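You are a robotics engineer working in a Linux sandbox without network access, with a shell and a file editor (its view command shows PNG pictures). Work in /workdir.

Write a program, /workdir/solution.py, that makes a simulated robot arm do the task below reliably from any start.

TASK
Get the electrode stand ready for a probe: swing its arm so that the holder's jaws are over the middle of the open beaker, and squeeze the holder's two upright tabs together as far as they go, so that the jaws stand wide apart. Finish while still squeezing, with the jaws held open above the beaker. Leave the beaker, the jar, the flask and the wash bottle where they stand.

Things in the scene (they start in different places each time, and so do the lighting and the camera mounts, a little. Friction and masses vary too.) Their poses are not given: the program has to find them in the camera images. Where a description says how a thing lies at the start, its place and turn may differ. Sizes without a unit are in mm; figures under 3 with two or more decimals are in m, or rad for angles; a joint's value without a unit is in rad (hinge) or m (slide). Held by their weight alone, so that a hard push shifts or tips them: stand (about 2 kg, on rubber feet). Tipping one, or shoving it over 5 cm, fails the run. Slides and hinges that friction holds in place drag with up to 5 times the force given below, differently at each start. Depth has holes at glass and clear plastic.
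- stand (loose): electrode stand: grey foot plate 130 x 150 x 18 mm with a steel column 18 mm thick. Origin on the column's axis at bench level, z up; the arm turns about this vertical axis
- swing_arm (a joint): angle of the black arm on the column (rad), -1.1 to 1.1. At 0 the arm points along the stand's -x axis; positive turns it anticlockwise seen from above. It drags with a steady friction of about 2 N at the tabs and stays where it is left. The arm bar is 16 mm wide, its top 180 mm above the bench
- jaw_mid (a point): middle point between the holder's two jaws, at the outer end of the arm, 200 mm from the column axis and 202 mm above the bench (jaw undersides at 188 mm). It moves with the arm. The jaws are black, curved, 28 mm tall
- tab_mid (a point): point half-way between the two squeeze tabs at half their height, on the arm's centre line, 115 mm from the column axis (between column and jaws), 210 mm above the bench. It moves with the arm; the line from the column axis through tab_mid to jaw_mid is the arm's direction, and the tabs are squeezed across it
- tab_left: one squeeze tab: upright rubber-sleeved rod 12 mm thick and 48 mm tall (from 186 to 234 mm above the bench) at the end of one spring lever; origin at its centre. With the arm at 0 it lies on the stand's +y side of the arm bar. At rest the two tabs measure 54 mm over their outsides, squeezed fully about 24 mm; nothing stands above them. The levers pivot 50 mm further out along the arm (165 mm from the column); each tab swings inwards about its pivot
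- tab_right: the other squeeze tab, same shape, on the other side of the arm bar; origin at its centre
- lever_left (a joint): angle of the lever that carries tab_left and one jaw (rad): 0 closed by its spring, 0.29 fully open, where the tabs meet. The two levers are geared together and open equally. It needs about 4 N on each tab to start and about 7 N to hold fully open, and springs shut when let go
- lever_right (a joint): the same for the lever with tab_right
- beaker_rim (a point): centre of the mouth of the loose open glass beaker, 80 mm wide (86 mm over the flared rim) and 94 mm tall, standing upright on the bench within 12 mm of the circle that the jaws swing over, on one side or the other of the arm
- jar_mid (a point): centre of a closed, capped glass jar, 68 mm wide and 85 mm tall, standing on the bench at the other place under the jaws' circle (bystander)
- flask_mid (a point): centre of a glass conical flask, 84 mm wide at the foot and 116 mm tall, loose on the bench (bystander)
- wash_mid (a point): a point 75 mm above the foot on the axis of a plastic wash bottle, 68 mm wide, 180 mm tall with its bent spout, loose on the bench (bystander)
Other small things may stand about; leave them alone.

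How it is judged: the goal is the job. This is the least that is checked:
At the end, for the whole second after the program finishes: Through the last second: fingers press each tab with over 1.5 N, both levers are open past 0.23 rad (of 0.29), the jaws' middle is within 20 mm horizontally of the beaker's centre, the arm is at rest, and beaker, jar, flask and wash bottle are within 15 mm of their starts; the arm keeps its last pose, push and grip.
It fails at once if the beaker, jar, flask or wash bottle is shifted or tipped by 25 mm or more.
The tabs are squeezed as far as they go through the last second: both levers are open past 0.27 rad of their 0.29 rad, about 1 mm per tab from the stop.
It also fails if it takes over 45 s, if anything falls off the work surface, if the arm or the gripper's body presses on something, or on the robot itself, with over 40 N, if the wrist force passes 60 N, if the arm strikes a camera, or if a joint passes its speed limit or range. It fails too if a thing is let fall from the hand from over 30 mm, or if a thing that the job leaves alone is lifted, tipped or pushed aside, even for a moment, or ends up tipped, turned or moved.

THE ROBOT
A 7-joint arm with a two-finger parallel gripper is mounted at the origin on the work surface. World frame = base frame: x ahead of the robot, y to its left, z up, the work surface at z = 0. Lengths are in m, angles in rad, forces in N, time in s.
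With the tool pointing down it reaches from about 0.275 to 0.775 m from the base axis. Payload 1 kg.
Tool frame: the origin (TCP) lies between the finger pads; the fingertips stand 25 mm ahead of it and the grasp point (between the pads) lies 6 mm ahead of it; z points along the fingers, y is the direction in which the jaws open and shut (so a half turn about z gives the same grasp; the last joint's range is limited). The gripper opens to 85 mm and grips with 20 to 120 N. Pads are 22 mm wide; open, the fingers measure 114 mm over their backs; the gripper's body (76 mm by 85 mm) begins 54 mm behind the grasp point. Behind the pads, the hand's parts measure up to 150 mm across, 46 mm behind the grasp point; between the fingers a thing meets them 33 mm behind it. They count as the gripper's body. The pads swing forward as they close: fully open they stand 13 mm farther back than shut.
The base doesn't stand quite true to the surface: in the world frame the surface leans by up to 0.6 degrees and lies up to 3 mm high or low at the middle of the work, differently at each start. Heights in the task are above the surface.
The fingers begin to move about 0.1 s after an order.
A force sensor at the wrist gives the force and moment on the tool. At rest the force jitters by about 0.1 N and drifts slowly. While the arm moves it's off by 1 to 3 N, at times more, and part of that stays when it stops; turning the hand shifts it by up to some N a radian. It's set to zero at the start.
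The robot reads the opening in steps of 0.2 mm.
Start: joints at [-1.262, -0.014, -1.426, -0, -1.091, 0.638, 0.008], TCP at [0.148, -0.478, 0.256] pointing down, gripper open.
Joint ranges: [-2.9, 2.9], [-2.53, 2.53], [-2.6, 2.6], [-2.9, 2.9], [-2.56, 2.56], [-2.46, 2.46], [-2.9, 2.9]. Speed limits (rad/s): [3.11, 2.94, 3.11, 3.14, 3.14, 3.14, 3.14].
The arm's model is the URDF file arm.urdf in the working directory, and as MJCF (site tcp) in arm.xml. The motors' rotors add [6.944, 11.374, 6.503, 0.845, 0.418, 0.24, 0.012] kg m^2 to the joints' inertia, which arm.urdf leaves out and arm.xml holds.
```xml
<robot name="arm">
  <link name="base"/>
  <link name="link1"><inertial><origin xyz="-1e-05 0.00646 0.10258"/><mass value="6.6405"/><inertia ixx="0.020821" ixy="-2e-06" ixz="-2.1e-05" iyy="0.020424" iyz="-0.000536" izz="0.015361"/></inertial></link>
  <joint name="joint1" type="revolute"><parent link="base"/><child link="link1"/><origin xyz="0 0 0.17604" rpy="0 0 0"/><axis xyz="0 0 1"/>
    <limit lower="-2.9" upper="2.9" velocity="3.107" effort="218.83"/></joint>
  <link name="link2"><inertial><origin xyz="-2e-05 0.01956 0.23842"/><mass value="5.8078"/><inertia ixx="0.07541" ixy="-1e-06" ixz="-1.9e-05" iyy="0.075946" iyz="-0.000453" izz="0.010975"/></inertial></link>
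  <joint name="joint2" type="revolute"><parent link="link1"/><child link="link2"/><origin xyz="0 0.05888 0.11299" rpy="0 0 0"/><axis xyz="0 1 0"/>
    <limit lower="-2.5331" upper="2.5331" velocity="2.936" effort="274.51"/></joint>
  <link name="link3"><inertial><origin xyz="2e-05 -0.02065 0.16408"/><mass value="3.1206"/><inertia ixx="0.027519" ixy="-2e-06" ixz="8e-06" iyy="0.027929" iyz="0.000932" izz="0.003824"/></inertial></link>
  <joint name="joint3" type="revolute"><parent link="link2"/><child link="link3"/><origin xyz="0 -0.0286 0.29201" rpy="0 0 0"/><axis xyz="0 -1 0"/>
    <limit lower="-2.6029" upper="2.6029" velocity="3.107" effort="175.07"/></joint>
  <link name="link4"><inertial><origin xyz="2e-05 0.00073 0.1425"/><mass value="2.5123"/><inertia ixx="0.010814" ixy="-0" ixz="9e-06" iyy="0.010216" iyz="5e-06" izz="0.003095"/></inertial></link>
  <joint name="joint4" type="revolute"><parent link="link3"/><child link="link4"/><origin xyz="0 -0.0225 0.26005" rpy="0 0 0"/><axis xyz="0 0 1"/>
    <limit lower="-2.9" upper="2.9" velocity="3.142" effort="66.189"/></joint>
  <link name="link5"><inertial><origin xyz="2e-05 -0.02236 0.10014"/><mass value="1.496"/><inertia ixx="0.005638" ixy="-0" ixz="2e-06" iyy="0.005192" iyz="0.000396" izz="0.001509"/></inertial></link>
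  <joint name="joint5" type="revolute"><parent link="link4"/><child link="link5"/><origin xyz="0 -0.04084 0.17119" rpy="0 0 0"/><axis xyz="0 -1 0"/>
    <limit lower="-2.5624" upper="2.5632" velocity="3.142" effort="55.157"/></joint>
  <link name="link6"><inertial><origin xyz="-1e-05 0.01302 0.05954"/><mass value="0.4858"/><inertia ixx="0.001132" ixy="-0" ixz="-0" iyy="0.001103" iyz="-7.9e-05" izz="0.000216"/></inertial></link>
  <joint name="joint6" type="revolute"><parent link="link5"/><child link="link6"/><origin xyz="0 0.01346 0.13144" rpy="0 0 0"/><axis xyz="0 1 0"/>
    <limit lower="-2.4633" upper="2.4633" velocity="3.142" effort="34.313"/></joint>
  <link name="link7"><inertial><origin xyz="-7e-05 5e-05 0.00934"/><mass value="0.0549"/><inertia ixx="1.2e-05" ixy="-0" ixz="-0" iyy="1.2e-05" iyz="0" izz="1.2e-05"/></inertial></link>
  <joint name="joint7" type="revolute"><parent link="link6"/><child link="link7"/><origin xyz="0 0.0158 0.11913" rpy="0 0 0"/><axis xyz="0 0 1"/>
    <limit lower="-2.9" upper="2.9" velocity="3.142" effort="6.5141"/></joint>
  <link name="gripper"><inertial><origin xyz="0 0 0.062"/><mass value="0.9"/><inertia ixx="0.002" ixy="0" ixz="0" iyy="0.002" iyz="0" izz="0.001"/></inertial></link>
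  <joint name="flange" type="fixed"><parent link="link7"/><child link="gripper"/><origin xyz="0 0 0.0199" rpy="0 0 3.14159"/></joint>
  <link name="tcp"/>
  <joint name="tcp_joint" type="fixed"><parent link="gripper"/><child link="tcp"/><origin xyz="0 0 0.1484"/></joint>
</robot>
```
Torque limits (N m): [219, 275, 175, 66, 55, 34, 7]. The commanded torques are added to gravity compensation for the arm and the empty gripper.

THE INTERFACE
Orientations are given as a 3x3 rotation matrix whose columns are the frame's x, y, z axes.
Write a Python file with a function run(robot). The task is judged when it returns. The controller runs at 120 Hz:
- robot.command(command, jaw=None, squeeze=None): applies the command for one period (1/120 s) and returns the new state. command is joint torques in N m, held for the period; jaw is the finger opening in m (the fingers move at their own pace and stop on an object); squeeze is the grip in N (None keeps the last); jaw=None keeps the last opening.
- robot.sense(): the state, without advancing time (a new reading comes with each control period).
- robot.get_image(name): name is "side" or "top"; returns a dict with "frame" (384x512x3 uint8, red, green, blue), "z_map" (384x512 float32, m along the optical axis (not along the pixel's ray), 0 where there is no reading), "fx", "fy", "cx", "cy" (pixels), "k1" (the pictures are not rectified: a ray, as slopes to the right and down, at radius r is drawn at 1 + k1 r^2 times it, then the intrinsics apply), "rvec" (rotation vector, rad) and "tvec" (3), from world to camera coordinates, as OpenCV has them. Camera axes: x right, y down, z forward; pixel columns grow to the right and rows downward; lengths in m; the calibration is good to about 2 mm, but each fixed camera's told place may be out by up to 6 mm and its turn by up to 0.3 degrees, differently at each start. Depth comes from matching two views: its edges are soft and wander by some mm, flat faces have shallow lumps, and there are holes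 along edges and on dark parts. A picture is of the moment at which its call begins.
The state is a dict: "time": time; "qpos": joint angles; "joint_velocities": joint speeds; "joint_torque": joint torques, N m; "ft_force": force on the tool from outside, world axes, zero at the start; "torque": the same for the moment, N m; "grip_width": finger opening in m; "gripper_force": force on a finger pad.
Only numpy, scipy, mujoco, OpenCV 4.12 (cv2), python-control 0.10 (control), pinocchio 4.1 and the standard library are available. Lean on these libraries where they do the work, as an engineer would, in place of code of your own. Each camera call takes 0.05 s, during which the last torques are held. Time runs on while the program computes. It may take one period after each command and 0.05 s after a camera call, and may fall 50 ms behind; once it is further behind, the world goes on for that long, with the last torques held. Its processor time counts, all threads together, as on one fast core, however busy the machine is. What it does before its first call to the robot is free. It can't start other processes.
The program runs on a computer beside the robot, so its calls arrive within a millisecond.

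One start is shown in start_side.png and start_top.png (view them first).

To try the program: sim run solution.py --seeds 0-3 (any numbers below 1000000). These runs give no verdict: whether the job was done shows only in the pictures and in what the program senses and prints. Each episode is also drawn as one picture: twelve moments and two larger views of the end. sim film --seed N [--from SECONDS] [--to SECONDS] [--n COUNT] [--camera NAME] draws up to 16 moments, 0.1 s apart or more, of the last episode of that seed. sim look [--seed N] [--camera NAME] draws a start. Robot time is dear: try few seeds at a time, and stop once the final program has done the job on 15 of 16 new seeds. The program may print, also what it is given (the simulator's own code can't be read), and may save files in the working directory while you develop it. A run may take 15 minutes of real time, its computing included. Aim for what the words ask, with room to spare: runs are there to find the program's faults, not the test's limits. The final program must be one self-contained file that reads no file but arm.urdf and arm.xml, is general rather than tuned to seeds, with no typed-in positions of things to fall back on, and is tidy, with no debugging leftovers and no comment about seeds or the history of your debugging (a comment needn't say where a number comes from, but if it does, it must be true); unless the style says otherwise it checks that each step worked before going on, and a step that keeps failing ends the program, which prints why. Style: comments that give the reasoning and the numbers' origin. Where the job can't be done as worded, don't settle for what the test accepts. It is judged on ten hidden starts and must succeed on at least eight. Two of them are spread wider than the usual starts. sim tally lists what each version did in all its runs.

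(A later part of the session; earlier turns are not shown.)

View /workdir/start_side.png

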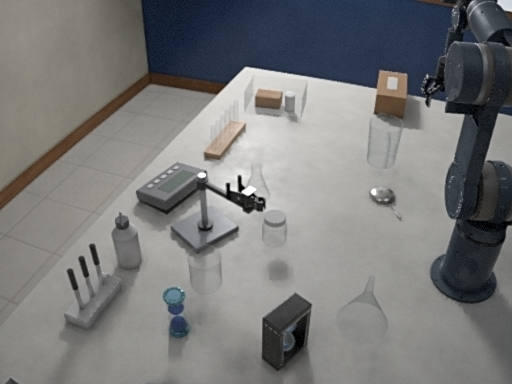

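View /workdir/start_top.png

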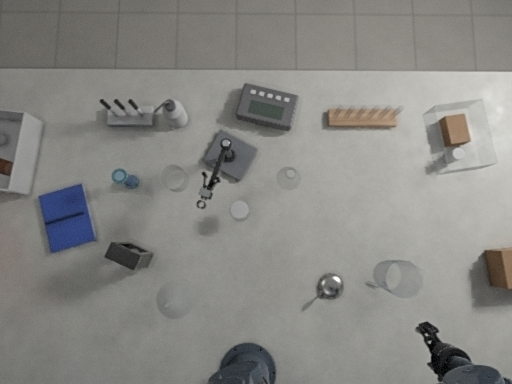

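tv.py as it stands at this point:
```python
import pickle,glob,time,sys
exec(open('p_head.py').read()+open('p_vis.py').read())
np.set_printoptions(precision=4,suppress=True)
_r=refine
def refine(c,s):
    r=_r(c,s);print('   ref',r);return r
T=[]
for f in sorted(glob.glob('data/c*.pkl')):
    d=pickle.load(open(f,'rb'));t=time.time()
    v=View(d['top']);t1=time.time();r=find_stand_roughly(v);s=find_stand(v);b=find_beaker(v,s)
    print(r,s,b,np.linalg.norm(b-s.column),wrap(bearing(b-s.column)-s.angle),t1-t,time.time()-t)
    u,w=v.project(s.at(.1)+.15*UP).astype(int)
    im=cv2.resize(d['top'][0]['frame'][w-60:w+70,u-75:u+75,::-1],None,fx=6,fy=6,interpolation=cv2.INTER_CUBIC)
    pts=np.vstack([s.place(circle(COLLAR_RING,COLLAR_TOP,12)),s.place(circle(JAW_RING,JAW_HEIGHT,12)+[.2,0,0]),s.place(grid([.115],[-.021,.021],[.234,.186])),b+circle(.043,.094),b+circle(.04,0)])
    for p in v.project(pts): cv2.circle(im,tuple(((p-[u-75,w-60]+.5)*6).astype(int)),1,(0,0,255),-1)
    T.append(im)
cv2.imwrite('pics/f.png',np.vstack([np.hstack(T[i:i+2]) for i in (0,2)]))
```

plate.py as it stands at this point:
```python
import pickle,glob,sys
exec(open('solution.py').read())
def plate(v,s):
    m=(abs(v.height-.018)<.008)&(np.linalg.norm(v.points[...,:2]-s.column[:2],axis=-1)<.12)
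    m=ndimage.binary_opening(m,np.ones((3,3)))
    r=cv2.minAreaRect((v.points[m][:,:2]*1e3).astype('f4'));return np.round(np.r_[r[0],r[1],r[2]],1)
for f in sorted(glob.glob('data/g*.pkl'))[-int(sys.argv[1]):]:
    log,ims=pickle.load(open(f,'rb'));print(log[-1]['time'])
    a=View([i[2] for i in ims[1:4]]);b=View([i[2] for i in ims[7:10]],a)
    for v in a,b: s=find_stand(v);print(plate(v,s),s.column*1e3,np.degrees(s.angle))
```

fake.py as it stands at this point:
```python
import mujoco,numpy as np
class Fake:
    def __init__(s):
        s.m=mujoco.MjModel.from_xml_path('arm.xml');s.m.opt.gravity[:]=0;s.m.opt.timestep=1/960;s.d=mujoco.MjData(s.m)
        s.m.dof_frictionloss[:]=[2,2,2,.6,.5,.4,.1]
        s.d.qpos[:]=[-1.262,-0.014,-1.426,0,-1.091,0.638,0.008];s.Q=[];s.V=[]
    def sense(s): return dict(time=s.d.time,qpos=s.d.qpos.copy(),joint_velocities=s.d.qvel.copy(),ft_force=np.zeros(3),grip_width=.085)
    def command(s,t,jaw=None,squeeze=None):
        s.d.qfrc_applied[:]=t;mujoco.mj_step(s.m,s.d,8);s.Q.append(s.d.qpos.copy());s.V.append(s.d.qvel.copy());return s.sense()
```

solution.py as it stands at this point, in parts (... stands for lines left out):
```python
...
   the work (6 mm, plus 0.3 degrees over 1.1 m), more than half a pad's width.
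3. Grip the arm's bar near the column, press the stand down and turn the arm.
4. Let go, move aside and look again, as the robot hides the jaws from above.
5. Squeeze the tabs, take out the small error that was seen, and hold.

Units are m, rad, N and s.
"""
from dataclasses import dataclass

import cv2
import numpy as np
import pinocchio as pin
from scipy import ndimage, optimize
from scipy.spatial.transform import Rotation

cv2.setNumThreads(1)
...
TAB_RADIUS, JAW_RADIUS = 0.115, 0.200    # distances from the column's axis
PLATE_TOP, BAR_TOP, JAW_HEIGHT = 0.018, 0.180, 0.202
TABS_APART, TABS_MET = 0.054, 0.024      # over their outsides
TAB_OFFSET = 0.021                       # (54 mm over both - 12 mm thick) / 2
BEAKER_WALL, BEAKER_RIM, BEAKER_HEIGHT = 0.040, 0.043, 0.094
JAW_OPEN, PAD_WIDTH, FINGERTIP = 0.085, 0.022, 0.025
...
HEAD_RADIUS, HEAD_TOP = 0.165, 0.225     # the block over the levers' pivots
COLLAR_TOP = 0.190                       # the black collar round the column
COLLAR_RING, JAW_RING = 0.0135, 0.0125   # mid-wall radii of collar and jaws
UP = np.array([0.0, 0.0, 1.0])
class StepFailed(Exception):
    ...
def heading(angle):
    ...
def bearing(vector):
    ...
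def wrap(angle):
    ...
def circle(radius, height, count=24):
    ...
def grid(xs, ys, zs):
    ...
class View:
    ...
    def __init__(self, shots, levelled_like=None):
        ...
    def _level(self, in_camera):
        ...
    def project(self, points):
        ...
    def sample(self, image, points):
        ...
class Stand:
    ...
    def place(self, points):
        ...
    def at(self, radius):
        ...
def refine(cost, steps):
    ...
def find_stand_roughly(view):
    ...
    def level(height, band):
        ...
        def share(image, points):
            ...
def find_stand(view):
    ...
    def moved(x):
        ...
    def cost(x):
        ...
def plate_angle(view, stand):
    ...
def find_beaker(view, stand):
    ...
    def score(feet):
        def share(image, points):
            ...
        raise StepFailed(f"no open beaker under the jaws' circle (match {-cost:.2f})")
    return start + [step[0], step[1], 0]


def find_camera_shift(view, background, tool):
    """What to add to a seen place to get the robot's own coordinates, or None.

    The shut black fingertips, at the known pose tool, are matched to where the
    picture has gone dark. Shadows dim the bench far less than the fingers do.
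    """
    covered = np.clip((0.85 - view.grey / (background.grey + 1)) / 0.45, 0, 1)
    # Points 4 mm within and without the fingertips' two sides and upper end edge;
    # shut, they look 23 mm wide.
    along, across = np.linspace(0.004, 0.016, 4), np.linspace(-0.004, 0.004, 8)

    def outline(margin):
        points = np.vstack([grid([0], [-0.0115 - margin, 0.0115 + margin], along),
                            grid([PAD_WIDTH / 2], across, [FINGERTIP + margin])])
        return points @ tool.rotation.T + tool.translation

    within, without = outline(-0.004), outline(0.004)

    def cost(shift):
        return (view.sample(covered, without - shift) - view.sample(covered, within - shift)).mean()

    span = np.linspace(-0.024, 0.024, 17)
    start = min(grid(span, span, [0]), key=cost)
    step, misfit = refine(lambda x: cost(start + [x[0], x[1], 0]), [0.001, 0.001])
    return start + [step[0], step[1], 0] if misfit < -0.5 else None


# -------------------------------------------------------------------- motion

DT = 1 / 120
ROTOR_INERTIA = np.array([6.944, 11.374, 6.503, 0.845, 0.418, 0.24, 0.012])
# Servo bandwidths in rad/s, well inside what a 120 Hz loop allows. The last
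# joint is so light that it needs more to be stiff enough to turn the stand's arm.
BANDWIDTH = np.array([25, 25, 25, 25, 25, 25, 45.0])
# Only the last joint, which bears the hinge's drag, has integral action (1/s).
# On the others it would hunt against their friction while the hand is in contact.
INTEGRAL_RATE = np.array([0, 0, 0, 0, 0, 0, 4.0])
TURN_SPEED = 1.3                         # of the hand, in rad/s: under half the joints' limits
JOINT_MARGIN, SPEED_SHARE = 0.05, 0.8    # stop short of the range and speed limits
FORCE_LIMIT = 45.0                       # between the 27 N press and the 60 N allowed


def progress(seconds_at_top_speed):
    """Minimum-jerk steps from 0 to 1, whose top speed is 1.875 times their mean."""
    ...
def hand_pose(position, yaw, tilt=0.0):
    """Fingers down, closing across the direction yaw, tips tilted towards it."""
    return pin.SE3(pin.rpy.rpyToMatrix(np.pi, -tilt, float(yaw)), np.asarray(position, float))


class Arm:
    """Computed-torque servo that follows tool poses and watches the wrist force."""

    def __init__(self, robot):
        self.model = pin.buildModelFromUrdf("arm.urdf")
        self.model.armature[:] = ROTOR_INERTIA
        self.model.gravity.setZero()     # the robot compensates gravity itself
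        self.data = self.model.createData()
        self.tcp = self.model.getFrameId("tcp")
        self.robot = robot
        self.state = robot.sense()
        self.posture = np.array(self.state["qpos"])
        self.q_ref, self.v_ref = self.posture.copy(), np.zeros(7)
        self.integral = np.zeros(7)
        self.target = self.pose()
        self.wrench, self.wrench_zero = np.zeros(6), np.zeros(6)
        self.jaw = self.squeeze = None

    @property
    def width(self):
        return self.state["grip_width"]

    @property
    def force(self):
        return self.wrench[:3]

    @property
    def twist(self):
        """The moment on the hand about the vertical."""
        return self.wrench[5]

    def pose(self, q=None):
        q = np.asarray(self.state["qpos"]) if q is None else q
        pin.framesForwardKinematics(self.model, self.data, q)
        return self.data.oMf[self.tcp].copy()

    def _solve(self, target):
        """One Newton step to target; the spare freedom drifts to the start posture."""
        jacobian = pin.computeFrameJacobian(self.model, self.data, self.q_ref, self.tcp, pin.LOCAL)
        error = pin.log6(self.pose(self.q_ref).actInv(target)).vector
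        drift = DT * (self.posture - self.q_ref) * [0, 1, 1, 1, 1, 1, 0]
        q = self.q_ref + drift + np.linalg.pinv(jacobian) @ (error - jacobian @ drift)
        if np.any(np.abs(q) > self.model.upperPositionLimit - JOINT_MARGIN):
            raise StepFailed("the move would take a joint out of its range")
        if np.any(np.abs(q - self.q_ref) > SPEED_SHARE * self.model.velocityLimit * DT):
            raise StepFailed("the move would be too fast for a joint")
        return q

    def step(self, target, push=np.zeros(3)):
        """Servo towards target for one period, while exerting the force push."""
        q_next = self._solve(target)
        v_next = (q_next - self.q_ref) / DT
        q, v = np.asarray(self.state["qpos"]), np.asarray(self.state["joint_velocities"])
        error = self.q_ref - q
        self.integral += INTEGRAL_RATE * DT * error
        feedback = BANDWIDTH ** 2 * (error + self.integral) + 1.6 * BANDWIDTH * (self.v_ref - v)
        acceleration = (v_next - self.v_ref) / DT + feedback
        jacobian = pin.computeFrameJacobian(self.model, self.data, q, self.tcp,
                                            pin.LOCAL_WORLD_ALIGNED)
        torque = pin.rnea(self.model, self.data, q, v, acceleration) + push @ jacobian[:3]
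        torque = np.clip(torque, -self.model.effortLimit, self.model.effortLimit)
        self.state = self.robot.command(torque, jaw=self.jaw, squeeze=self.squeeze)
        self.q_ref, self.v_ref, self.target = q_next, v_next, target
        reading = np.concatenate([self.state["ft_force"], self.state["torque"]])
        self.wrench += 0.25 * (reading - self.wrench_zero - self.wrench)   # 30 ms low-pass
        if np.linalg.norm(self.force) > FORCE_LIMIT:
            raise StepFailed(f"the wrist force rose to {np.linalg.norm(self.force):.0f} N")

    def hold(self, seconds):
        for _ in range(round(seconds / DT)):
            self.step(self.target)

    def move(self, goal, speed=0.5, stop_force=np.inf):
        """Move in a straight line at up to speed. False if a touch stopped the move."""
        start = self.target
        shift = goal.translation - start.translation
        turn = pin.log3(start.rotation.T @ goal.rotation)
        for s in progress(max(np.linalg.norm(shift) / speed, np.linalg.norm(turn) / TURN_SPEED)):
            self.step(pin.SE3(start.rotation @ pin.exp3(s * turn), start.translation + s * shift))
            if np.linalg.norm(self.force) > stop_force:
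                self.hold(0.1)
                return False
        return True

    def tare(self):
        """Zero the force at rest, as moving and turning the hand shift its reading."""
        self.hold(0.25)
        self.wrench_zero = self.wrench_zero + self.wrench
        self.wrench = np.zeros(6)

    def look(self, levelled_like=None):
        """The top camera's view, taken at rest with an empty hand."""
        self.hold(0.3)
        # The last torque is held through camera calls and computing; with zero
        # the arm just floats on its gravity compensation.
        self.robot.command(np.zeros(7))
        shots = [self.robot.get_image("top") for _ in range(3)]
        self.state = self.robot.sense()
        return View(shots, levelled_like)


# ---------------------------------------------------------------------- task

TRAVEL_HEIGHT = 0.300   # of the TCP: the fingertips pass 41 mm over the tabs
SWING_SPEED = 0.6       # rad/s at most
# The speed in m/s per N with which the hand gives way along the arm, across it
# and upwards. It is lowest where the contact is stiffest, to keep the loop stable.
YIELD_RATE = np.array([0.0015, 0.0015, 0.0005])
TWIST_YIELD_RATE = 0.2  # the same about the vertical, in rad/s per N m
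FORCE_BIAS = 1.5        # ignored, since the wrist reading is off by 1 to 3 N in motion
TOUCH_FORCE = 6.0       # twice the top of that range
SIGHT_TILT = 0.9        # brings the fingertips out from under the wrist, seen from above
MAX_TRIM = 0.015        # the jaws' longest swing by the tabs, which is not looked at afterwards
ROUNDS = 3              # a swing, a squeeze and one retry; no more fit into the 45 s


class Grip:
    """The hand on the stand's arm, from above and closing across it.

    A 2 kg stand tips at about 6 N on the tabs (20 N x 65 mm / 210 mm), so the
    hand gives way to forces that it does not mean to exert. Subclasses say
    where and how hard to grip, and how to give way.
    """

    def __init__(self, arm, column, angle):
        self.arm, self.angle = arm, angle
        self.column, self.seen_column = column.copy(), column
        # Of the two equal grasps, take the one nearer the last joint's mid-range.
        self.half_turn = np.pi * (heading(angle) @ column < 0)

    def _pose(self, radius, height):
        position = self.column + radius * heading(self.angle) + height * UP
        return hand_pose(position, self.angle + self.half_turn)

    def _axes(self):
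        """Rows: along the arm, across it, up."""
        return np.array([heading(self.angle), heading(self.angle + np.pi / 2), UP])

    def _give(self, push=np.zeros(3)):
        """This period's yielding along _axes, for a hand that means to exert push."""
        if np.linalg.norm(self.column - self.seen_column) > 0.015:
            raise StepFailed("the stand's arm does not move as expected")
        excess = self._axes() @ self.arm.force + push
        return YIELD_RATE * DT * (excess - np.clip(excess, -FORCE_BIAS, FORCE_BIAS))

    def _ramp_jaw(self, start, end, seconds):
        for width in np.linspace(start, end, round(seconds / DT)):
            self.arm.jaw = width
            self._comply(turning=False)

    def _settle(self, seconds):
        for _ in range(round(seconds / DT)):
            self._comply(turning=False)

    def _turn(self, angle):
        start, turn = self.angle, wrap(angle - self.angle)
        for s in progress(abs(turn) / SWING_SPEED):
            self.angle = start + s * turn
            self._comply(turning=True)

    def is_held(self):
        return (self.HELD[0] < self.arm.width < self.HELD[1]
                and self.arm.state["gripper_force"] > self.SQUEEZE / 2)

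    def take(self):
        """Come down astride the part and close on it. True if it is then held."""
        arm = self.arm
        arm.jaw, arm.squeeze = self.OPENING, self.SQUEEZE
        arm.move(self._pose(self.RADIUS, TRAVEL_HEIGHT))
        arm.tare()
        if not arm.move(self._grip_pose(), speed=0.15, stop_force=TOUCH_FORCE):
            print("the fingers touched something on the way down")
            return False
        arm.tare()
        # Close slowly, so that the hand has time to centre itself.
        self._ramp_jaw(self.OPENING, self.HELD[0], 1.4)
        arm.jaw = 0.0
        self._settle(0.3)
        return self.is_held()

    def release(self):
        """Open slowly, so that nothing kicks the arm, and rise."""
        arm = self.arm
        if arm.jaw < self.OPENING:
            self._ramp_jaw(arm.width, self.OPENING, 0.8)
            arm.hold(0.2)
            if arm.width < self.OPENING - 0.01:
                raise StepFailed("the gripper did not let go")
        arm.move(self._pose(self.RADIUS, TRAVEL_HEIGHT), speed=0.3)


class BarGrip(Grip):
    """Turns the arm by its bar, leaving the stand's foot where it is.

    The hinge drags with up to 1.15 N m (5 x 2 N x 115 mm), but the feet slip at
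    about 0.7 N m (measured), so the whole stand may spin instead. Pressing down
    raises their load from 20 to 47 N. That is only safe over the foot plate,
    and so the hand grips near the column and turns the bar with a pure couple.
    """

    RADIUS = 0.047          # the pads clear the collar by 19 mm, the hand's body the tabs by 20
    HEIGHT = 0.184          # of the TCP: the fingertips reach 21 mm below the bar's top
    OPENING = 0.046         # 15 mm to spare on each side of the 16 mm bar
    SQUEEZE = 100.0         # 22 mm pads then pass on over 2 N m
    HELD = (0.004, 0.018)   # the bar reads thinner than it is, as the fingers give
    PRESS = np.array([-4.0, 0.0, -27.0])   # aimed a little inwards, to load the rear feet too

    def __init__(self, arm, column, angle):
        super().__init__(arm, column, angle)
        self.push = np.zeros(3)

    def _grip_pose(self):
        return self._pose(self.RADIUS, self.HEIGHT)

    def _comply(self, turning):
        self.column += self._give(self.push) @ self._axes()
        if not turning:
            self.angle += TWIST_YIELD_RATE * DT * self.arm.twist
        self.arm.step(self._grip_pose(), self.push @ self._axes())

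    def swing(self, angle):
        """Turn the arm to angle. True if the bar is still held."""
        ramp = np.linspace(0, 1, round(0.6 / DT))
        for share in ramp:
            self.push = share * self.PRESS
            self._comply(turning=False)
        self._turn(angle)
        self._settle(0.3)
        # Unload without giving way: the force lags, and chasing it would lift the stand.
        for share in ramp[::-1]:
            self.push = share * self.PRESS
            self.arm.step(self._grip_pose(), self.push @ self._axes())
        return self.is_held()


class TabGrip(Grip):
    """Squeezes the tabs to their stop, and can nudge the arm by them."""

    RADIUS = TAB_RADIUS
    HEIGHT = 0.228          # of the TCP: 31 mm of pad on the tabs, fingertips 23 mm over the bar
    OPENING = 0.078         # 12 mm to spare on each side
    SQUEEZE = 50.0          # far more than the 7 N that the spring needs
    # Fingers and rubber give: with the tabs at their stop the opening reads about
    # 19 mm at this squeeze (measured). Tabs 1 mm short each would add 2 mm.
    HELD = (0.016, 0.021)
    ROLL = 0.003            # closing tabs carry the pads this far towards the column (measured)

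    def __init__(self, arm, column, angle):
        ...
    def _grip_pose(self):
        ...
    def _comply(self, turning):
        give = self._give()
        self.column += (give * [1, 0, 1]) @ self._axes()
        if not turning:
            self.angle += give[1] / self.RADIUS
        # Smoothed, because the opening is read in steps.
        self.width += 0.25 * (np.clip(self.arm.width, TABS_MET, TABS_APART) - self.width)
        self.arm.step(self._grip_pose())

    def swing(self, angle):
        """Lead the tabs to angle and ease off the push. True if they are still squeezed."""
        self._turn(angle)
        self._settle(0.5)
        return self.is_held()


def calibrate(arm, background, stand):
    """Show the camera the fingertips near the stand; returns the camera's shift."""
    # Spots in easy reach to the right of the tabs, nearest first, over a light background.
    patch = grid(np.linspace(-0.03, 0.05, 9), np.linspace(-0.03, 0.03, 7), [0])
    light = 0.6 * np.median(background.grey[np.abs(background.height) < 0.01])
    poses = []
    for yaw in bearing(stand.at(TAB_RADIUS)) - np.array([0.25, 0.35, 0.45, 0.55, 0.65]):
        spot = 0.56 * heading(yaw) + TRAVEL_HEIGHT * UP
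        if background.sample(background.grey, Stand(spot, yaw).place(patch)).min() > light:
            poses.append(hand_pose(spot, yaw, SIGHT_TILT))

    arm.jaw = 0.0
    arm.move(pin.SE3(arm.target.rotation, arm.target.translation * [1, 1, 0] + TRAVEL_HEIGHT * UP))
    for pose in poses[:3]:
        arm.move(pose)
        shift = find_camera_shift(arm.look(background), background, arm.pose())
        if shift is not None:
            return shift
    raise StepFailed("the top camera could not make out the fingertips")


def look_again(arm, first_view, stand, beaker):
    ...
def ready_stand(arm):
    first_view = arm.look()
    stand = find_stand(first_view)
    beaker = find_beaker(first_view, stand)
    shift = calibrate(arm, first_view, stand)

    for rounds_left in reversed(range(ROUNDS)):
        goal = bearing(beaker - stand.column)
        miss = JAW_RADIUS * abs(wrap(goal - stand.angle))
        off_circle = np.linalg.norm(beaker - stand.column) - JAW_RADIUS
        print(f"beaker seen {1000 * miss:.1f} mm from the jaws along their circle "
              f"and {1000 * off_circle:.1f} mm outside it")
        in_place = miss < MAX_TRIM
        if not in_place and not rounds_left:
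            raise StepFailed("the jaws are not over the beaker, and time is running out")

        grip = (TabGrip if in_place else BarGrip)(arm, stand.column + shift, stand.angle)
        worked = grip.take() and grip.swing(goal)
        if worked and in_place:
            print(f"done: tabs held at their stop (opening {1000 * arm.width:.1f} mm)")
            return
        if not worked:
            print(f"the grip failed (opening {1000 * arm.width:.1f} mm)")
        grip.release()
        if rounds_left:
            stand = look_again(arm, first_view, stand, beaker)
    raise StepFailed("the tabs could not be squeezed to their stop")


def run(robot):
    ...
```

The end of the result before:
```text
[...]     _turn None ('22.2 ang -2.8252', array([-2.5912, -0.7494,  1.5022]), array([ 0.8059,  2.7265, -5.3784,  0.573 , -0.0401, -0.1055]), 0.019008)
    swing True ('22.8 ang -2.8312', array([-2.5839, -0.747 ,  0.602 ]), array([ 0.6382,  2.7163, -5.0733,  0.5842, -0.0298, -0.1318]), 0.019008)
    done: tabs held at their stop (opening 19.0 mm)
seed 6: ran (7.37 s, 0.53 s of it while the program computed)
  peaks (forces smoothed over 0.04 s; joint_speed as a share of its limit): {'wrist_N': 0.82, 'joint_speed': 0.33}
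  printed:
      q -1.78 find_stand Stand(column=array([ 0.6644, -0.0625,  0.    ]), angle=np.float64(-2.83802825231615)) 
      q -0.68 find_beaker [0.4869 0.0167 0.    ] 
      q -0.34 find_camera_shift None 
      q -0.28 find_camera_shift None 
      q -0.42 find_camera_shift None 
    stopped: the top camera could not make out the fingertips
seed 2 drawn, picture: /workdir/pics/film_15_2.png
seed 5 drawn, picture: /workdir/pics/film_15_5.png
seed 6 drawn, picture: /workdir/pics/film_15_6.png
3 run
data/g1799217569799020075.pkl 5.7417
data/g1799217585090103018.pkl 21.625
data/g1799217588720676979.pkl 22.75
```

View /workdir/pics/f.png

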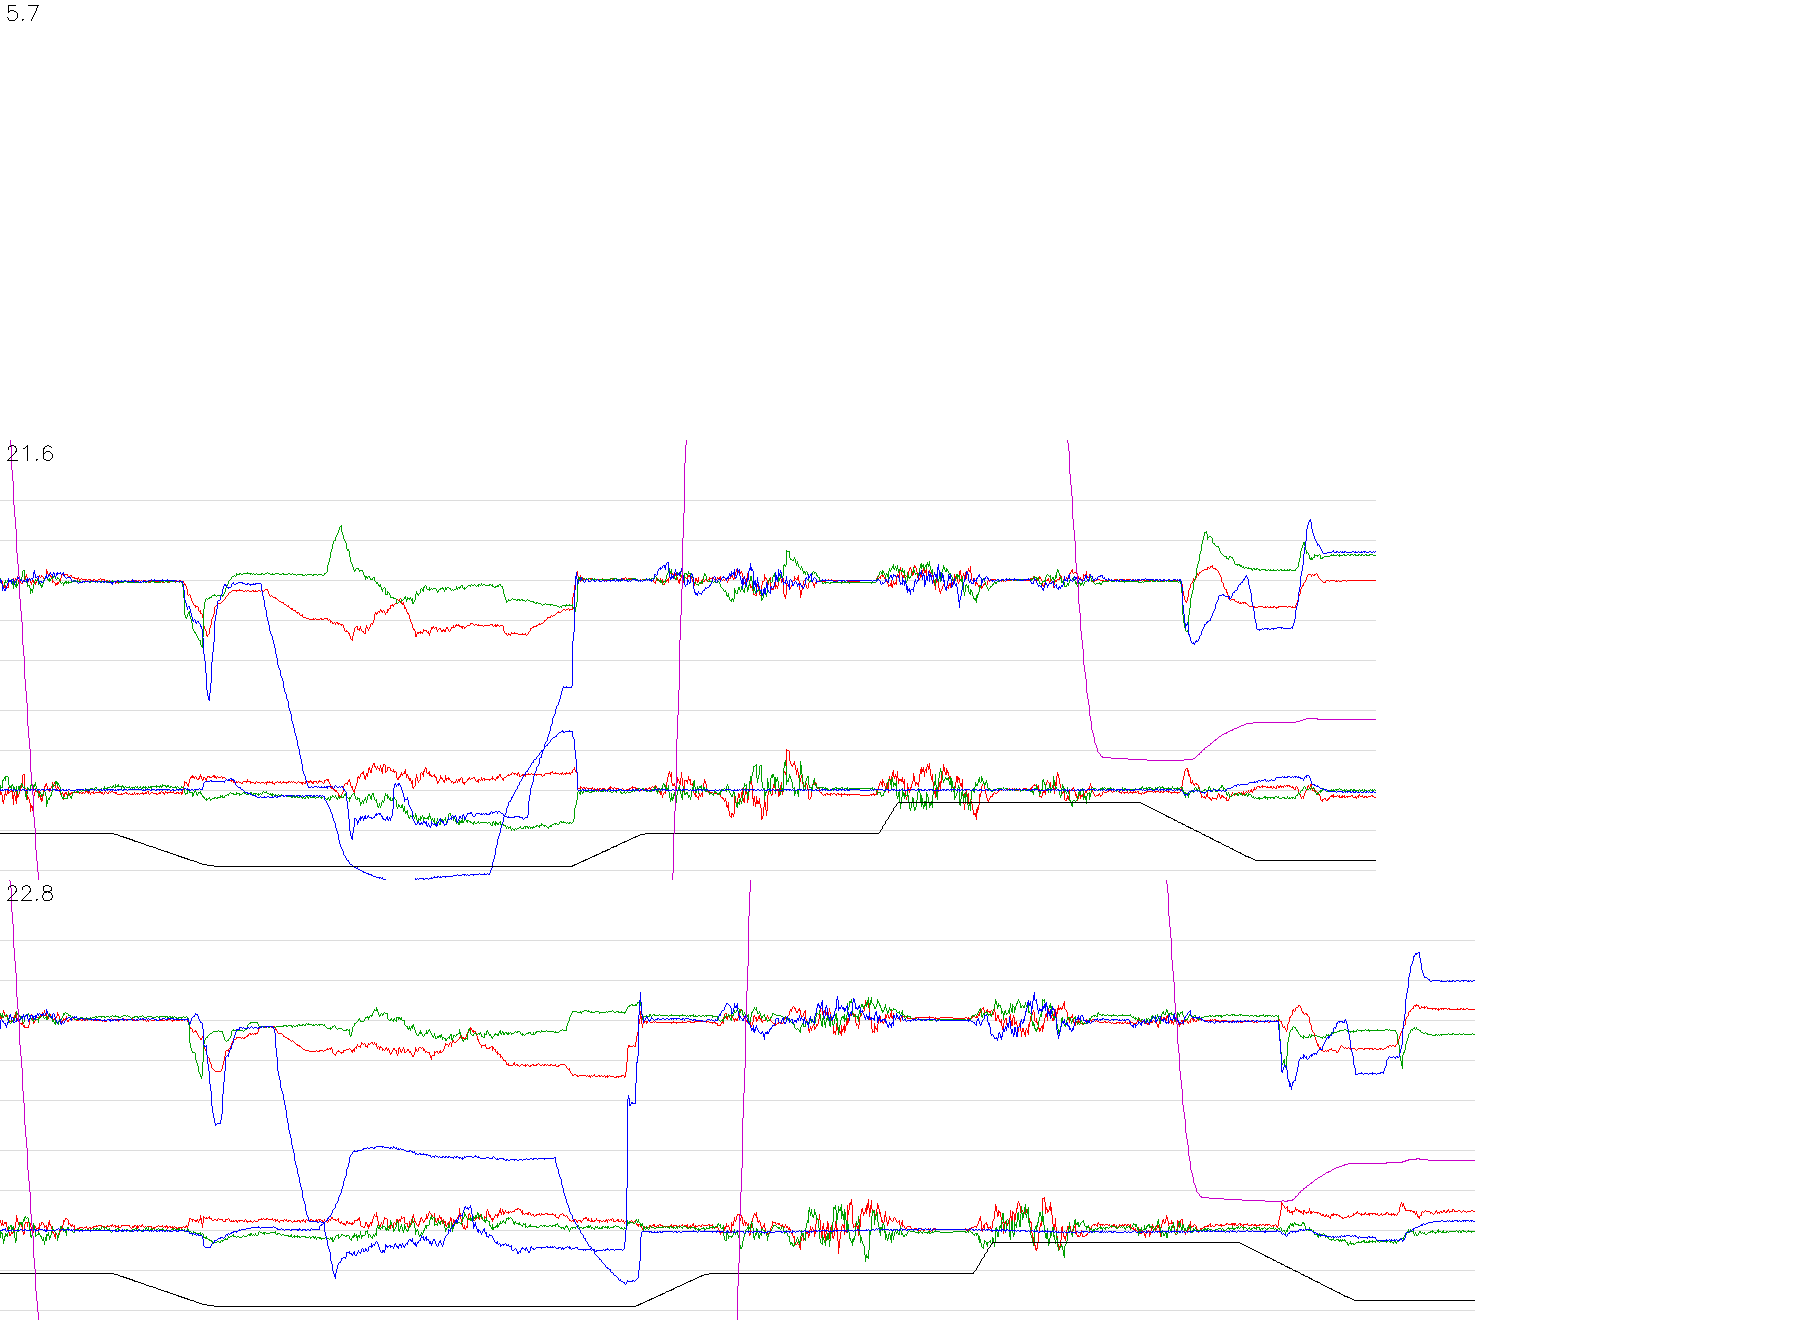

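```bash
cd /workdir; cat > t6.py <<'E'
import pickle,glob,sys
exec(open('solution.py').read())
from fake import Fake
a=Arm(Fake())
log,ims=pickle.load(open('data/g1799217569799020075.pkl','rb'))
b=View([i[2] for i in ims[1:4]]);R=[[],[]]
for k in(4,7,10):
    v=View([i[2] for i in ims[k:k+3]],b);T=a.pose(ims[k][1]['qpos']);u,w=v.project(T.translation).astype(int)
    sl=np.s_[w-40:w+40,u-40:u+40]
    R[0].append(cv2.resize(ims[k][2]['frame'][sl][...,::-1],None,fx=7,fy=7,interpolation=2))
    h=cv2.applyColorMap(np.clip(np.nan_to_num(v.height[sl])/.4*255,0,255).astype('u1'),cv2.COLORMAP_TURBO);h[v.hole[sl]]=0
    R[1].append(cv2.resize(h,None,fx=7,fy=7,interpolation=0))
    print(b.grey[w-8,u],v.grey[w-14:w+14,u].round())
cv2.imwrite('pics/f.png',np.vstack([np.hstack(r) for r in R]+[cv2.resize(np.hstack([ims[1][2]['frame'],ims[4][2]['frame']])[...,::-1],(1680,630))]))
E
python t6.py
```

View /workdir/pics/f.png

```text
163.66667 [168. 166. 164. 165. 168. 169. 171. 171. 161.  91.  64.  62.  74.  83.
  91. 116. 149.  88.  72.  72.  73.  66.  62.  56.  51.  55.  56.  61.]
168.66667 [171. 169. 169. 169. 171. 172. 172. 167. 125.  79.  74.  84.  79.  94.
 109. 122.  95.  80.  80.  72.  69.  64.  55.  53.  47.  51.  55.  62.]
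163.33333 [169. 167. 168. 169. 168. 169. 171. 166. 135.  84.  70.  75.  77.  77.
  88.  99.  78.  70.  82.  77.  70.  69.  66.  56.  49.  50.  57.  66.]
```

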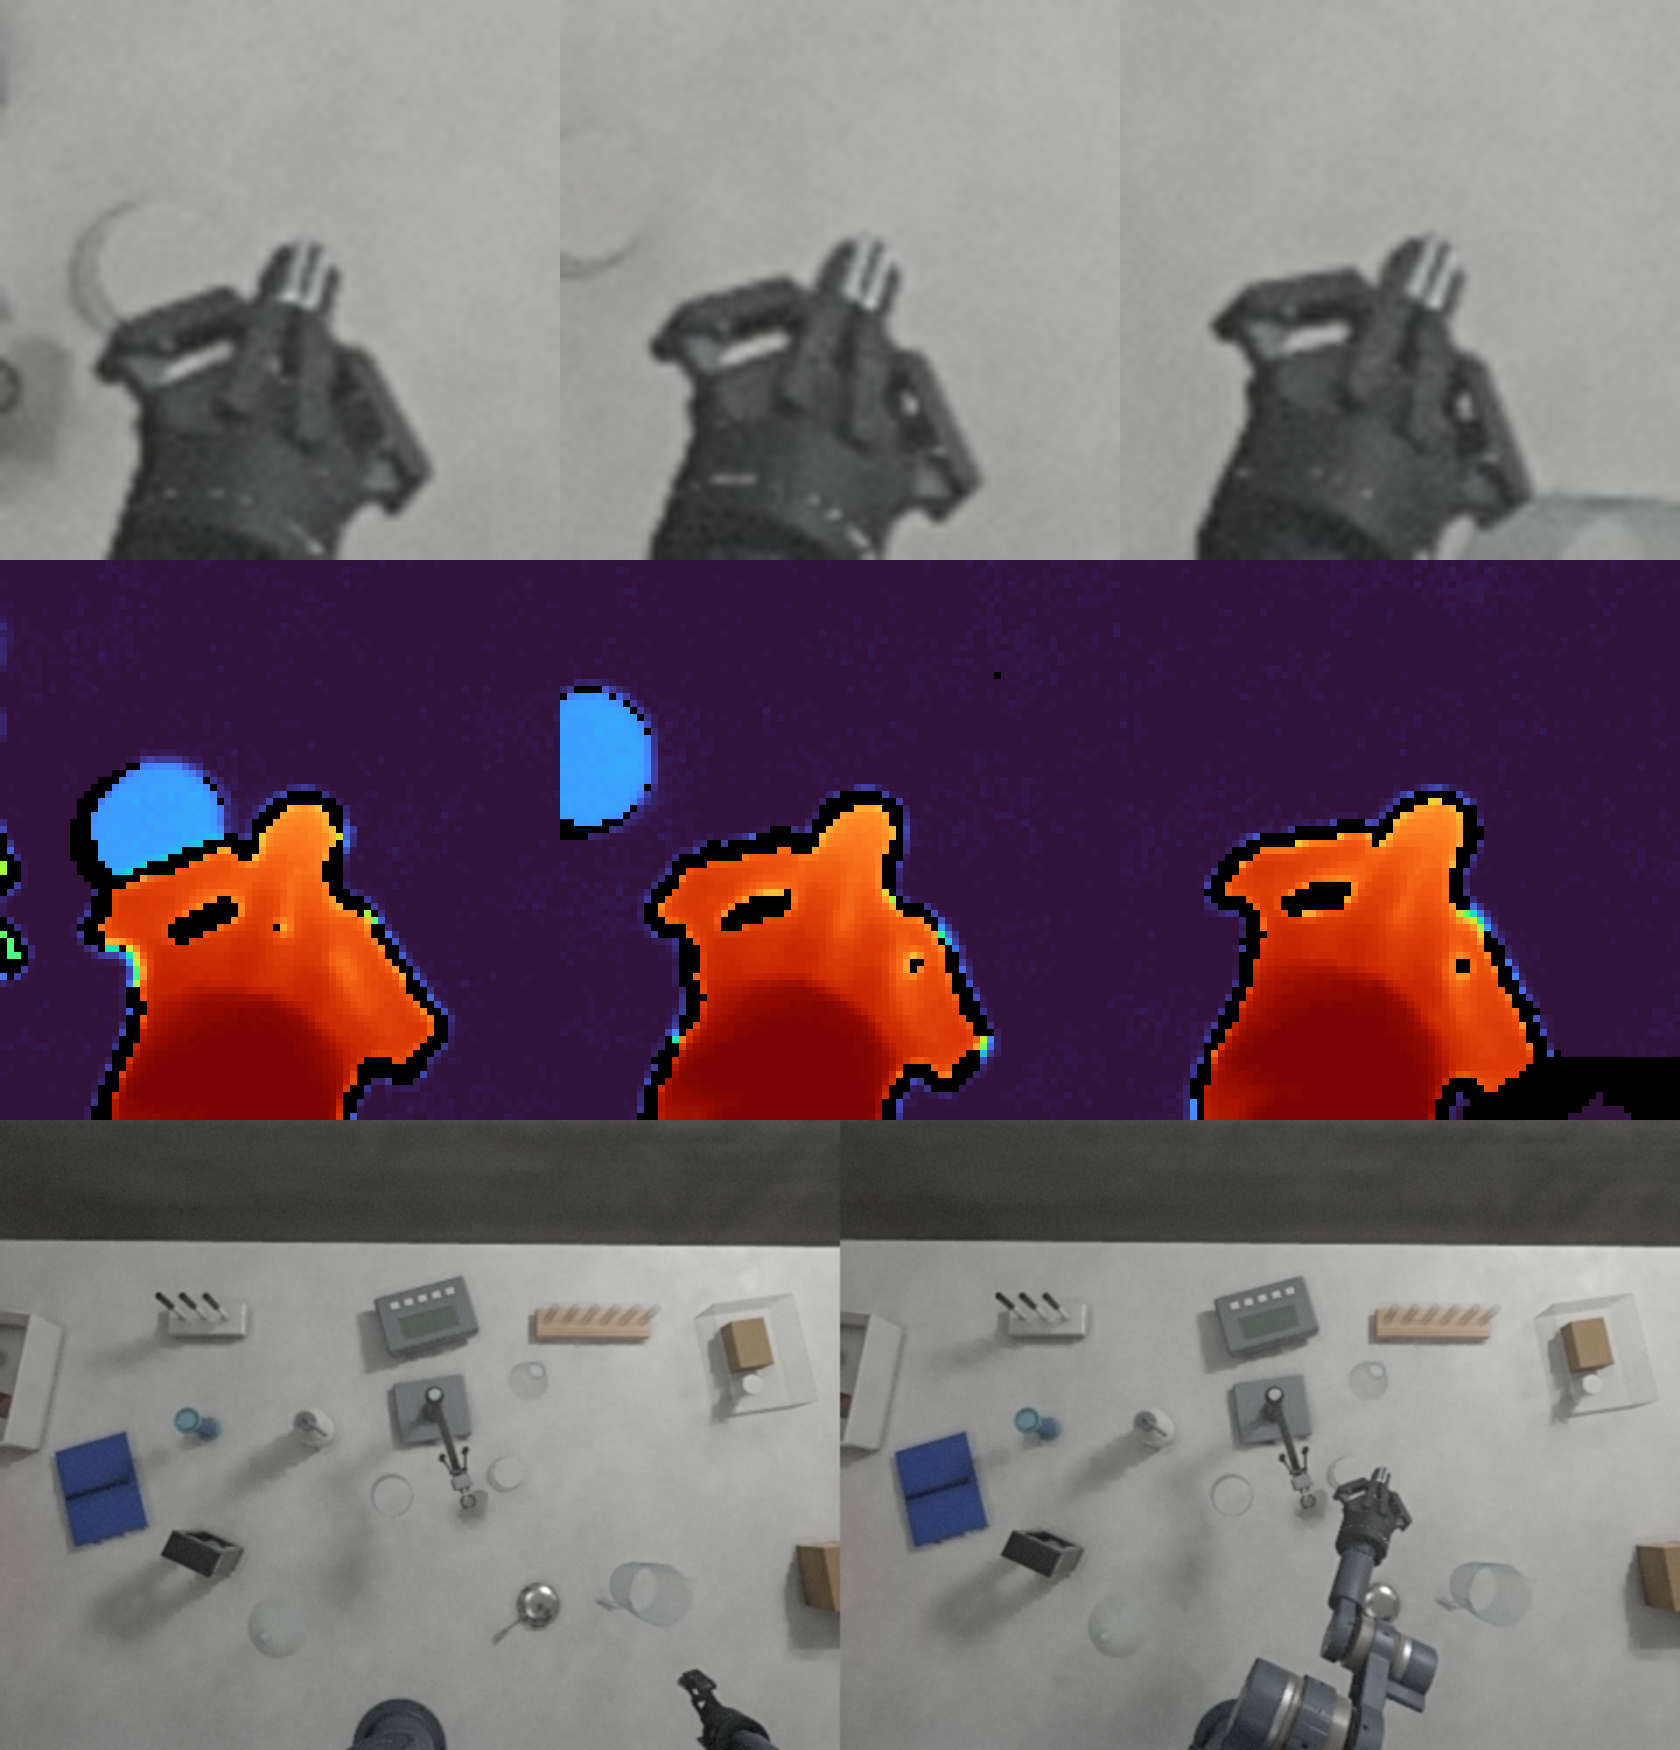

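```bash
cd /workdir; cp solution.py old.py; python - <<'E'
def sub(f,a,b):
    s=open(f).read();assert a in s,a;open(f,'w').write(s.replace(a,b))
sub('p_vis.py','''    The shut black fingertips, at the known pose tool, are matched to where the
    picture has gone dark. Shadows dim the bench far less than the fingers do.
    """
    covered = np.clip((0.85 - view.grey / (background.grey + 1)) / 0.45, 0, 1)
''','''    The shut fingertips, at the known pose tool, are matched to where the picture
    has gone dark. Shadows dim the bench less than the fingers do.
    """
    covered = np.clip((0.9 - view.grey / (background.grey + 1)) / 0.35, 0, 1)
    # Their metal may glint. Fill such gaps from the dark around them and from
    # depth, less its wandering edge.
    raised = ndimage.binary_erosion(view.height > tool.translation[2] - 0.04)
    covered = ndimage.grey_closing(np.maximum(covered, raised), size=5)
''')
sub('p_task.py','''SIGHT_TILT = 0.9        # brings the fingertips out from under the wrist, seen from above
''','''# Tilts that bring the fingertips out from under the wrist; each catches the light differently.
SIGHT_TILTS = (0.9, 0.7, 1.05)
''')
sub('p_task.py','''    poses = []
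''','''    spots = []
''')
sub('p_task.py','poses.append(hand_pose(spot, yaw, SIGHT_TILT))','spots.append(spot)')
sub('p_task.py','''    for pose in poses[:3]:
        arm.move(pose)
''','''    for spot, tilt in zip(cycle(spots), SIGHT_TILTS):
        arm.move(hand_pose(spot, bearing(spot), tilt))
''')
sub('p_head.py','import dataclass\n','import dataclass\nfrom itertools import cycle\n')
sub('p_arm.py','''# Only the last joint, which bears the hinge's drag, has integral action (1/s).
# On the others it would hunt against their friction while the hand is in contact.
INTEGRAL_RATE = np.array([0, 0, 0, 0, 0, 0, 4.0])
''','''# Integral action (1/s) takes out the error that joint friction leaves. In contact
# it would hunt, so it then stays on only at the last joint, which bears the hinge's drag.
INTEGRAL_FREE, INTEGRAL_CONTACT = 4.0, np.array([0, 0, 0, 0, 0, 0, 4.0])
''')
sub('p_arm.py','''push=np.zeros(3)):
        """Servo towards target for one period, while exerting the force push."""''','''push=None):
        """Servo towards target for one period. In contact, push is the force to exert."""''')
sub('p_arm.py','INTEGRAL_RATE * DT','(INTEGRAL_FREE if push is None else INTEGRAL_CONTACT) * DT')
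sub('p_arm.py','''        jacobian = pin.computeFrameJacobian(self.model, self.data, q, self.tcp,
                                            pin.LOCAL_WORLD_ALIGNED)
        torque = pin.rnea(self.model, self.data, q, v, acceleration) + push @ jacobian[:3]
''','''        torque = pin.rnea(self.model, self.data, q, v, acceleration).copy()
        if push is not None:
            torque += push @ pin.computeFrameJacobian(self.model, self.data, q, self.tcp,
                                                      pin.LOCAL_WORLD_ALIGNED)[:3]
''')
sub('p_task.py','TWIST_YIELD_RATE = 0.2  #','TWIST_YIELD_RATE = 0.06 #')
sub('p_task.py','TWIST_YIELD_RATE = 0.06 #','TWIST_YIELD = 0.06      #')
sub('p_task.py','TWIST_YIELD_RATE','TWIST_YIELD')
sub('p_task.py','''column.copy(), column
''','''column.copy(), column
        self.push = np.zeros(3)     # the force meant to be exerted, along _axes
''')
sub('p_task.py','''    def _give(self, push=np.zeros(3)):
        """This period's yielding along _axes, for a hand that means to exert push."""''','''    def _step(self):
        self.arm.step(self._grip_pose(), self.push @ self._axes())

    def _give(self):
        """How far to give way in this period, along _axes."""''')
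sub('p_task.py','self.arm.force + push','self.arm.force + self.push')
sub('p_task.py','''    def __init__(self, arm, column, angle):
        super().__init__(arm, column, angle)
        self.push = np.zeros(3)

''','')
sub('p_task.py','self._give(self.push)','self._give()')
sub('p_task.py','''self.arm.twist
        self.arm.step(self._grip_pose(), self.push @ self._axes())''','''self.arm.twist
        self._step()''')
sub('p_task.py','''            self.arm.step(self._grip_pose(), self.push @ self._axes())''','''            self._step()''')
sub('p_task.py','self.arm.step(self._grip_pose())','self._step()')
sub('p_task.py','''        self._turn(angle)
        self._settle(0.5)''','''        self.push = self.PRESS
        self._turn(angle)
        self._settle(0.5)''')
sub('p_task.py','''towards the column (measured)
''','''towards the column (measured)
    PRESS = np.array([0.0, 0.0, -4.0])     # so that force errors do not lighten the stand
''')
sub('p_task.py','''        grip.release()
''','''        grip.release()
''')
sub('p_task.py','''        arm = self.arm
        if arm.jaw < self.OPENING:''','''        arm = self.arm
        self.push = np.zeros(3)
        if arm.jaw < self.OPENING:''')
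E
cat p_head.py p_vis.py p_arm.py p_task.py > solution.py; cat solution.py p_dbg.py > dbg.py
sed -i "s/ft_force=np.zeros(3),/ft_force=np.zeros(3),torque=np.zeros(3),/" fake.py
cat > t7.py <<'E'
import pickle,glob,numpy as np,old,solution as S
from fake import Fake
np.set_printoptions(precision=1,suppress=True)
Q=[]
for M in old,S:
    def w(r):
        def f(c,s):
            x=r(c,s);Q.append(x[1]);return x
        return f
    M.refine=w(M.refine)
a=S.Arm(Fake())
for f in sorted(glob.glob('data/g*.pkl')):
    log,ims=pickle.load(open(f,'rb'));b=S.View([i[2] for i in ims[1:4]])
    for k in ((4,7,10) if log[-1]['time']<8 else (4,)):
        v=S.View([i[2] for i in ims[k:k+3]],b);T=a.pose(ims[k][1]['qpos'])
        r=[M.find_camera_shift(v,b,T) for M in(old,S)]
        print([x if x is None else x*1e3 for x in r],'%.2f %.2f'%tuple(Q[-2:]))
for t in .9,.7,1.05:
    a.move(S.hand_pose([.56,0,.3],0,t));print(a.q_ref)
E
python t7.py
```

```text
[array([-4.4, -3.3,  0. ]), array([-5.1, -3. ,  0. ])] -0.90 -0.89
[array([ 10.5, -10.2,   0. ]), array([  9.9, -10.2,   0. ])] -0.78 -0.87
[array([9.8, 0.4, 0. ]), array([ 9.6, -0.1,  0. ])] -0.84 -0.95
[array([-0.7,  2.6,  0. ]), array([-1.6,  2.7,  0. ])] -0.75 -0.78
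[array([-4.4, -3.3,  0. ]), array([-4.9, -3. ,  0. ])] -0.88 -0.89
[array([-0.7,  2.4,  0. ]), array([-1.3,  3. ,  0. ])] -0.72 -0.77
[None, array([6.9, 0. , 0. ])] -0.34 -0.75
[None, array([ 6.5, -0. ,  0. ])] -0.28 -0.65
[None, array([6.5, 0.9, 0. ])] -0.42 -0.67
[array([-4.5, -3.3,  0. ]), array([-5.2, -2.8,  0. ])] -0.89 -0.88
[array([ 4.1, -3.6,  0. ]), array([ 3.8, -3.2,  0. ])] -0.92 -0.91
[ 0.  -0.7 -2.1 -0.  -0.9 -0.1  0. ]
[ 0.  -0.5 -1.9 -0.  -1.   0.1  0. ]
[ 0.  -0.8 -2.3 -0.  -0.9 -0.3  0. ]
```

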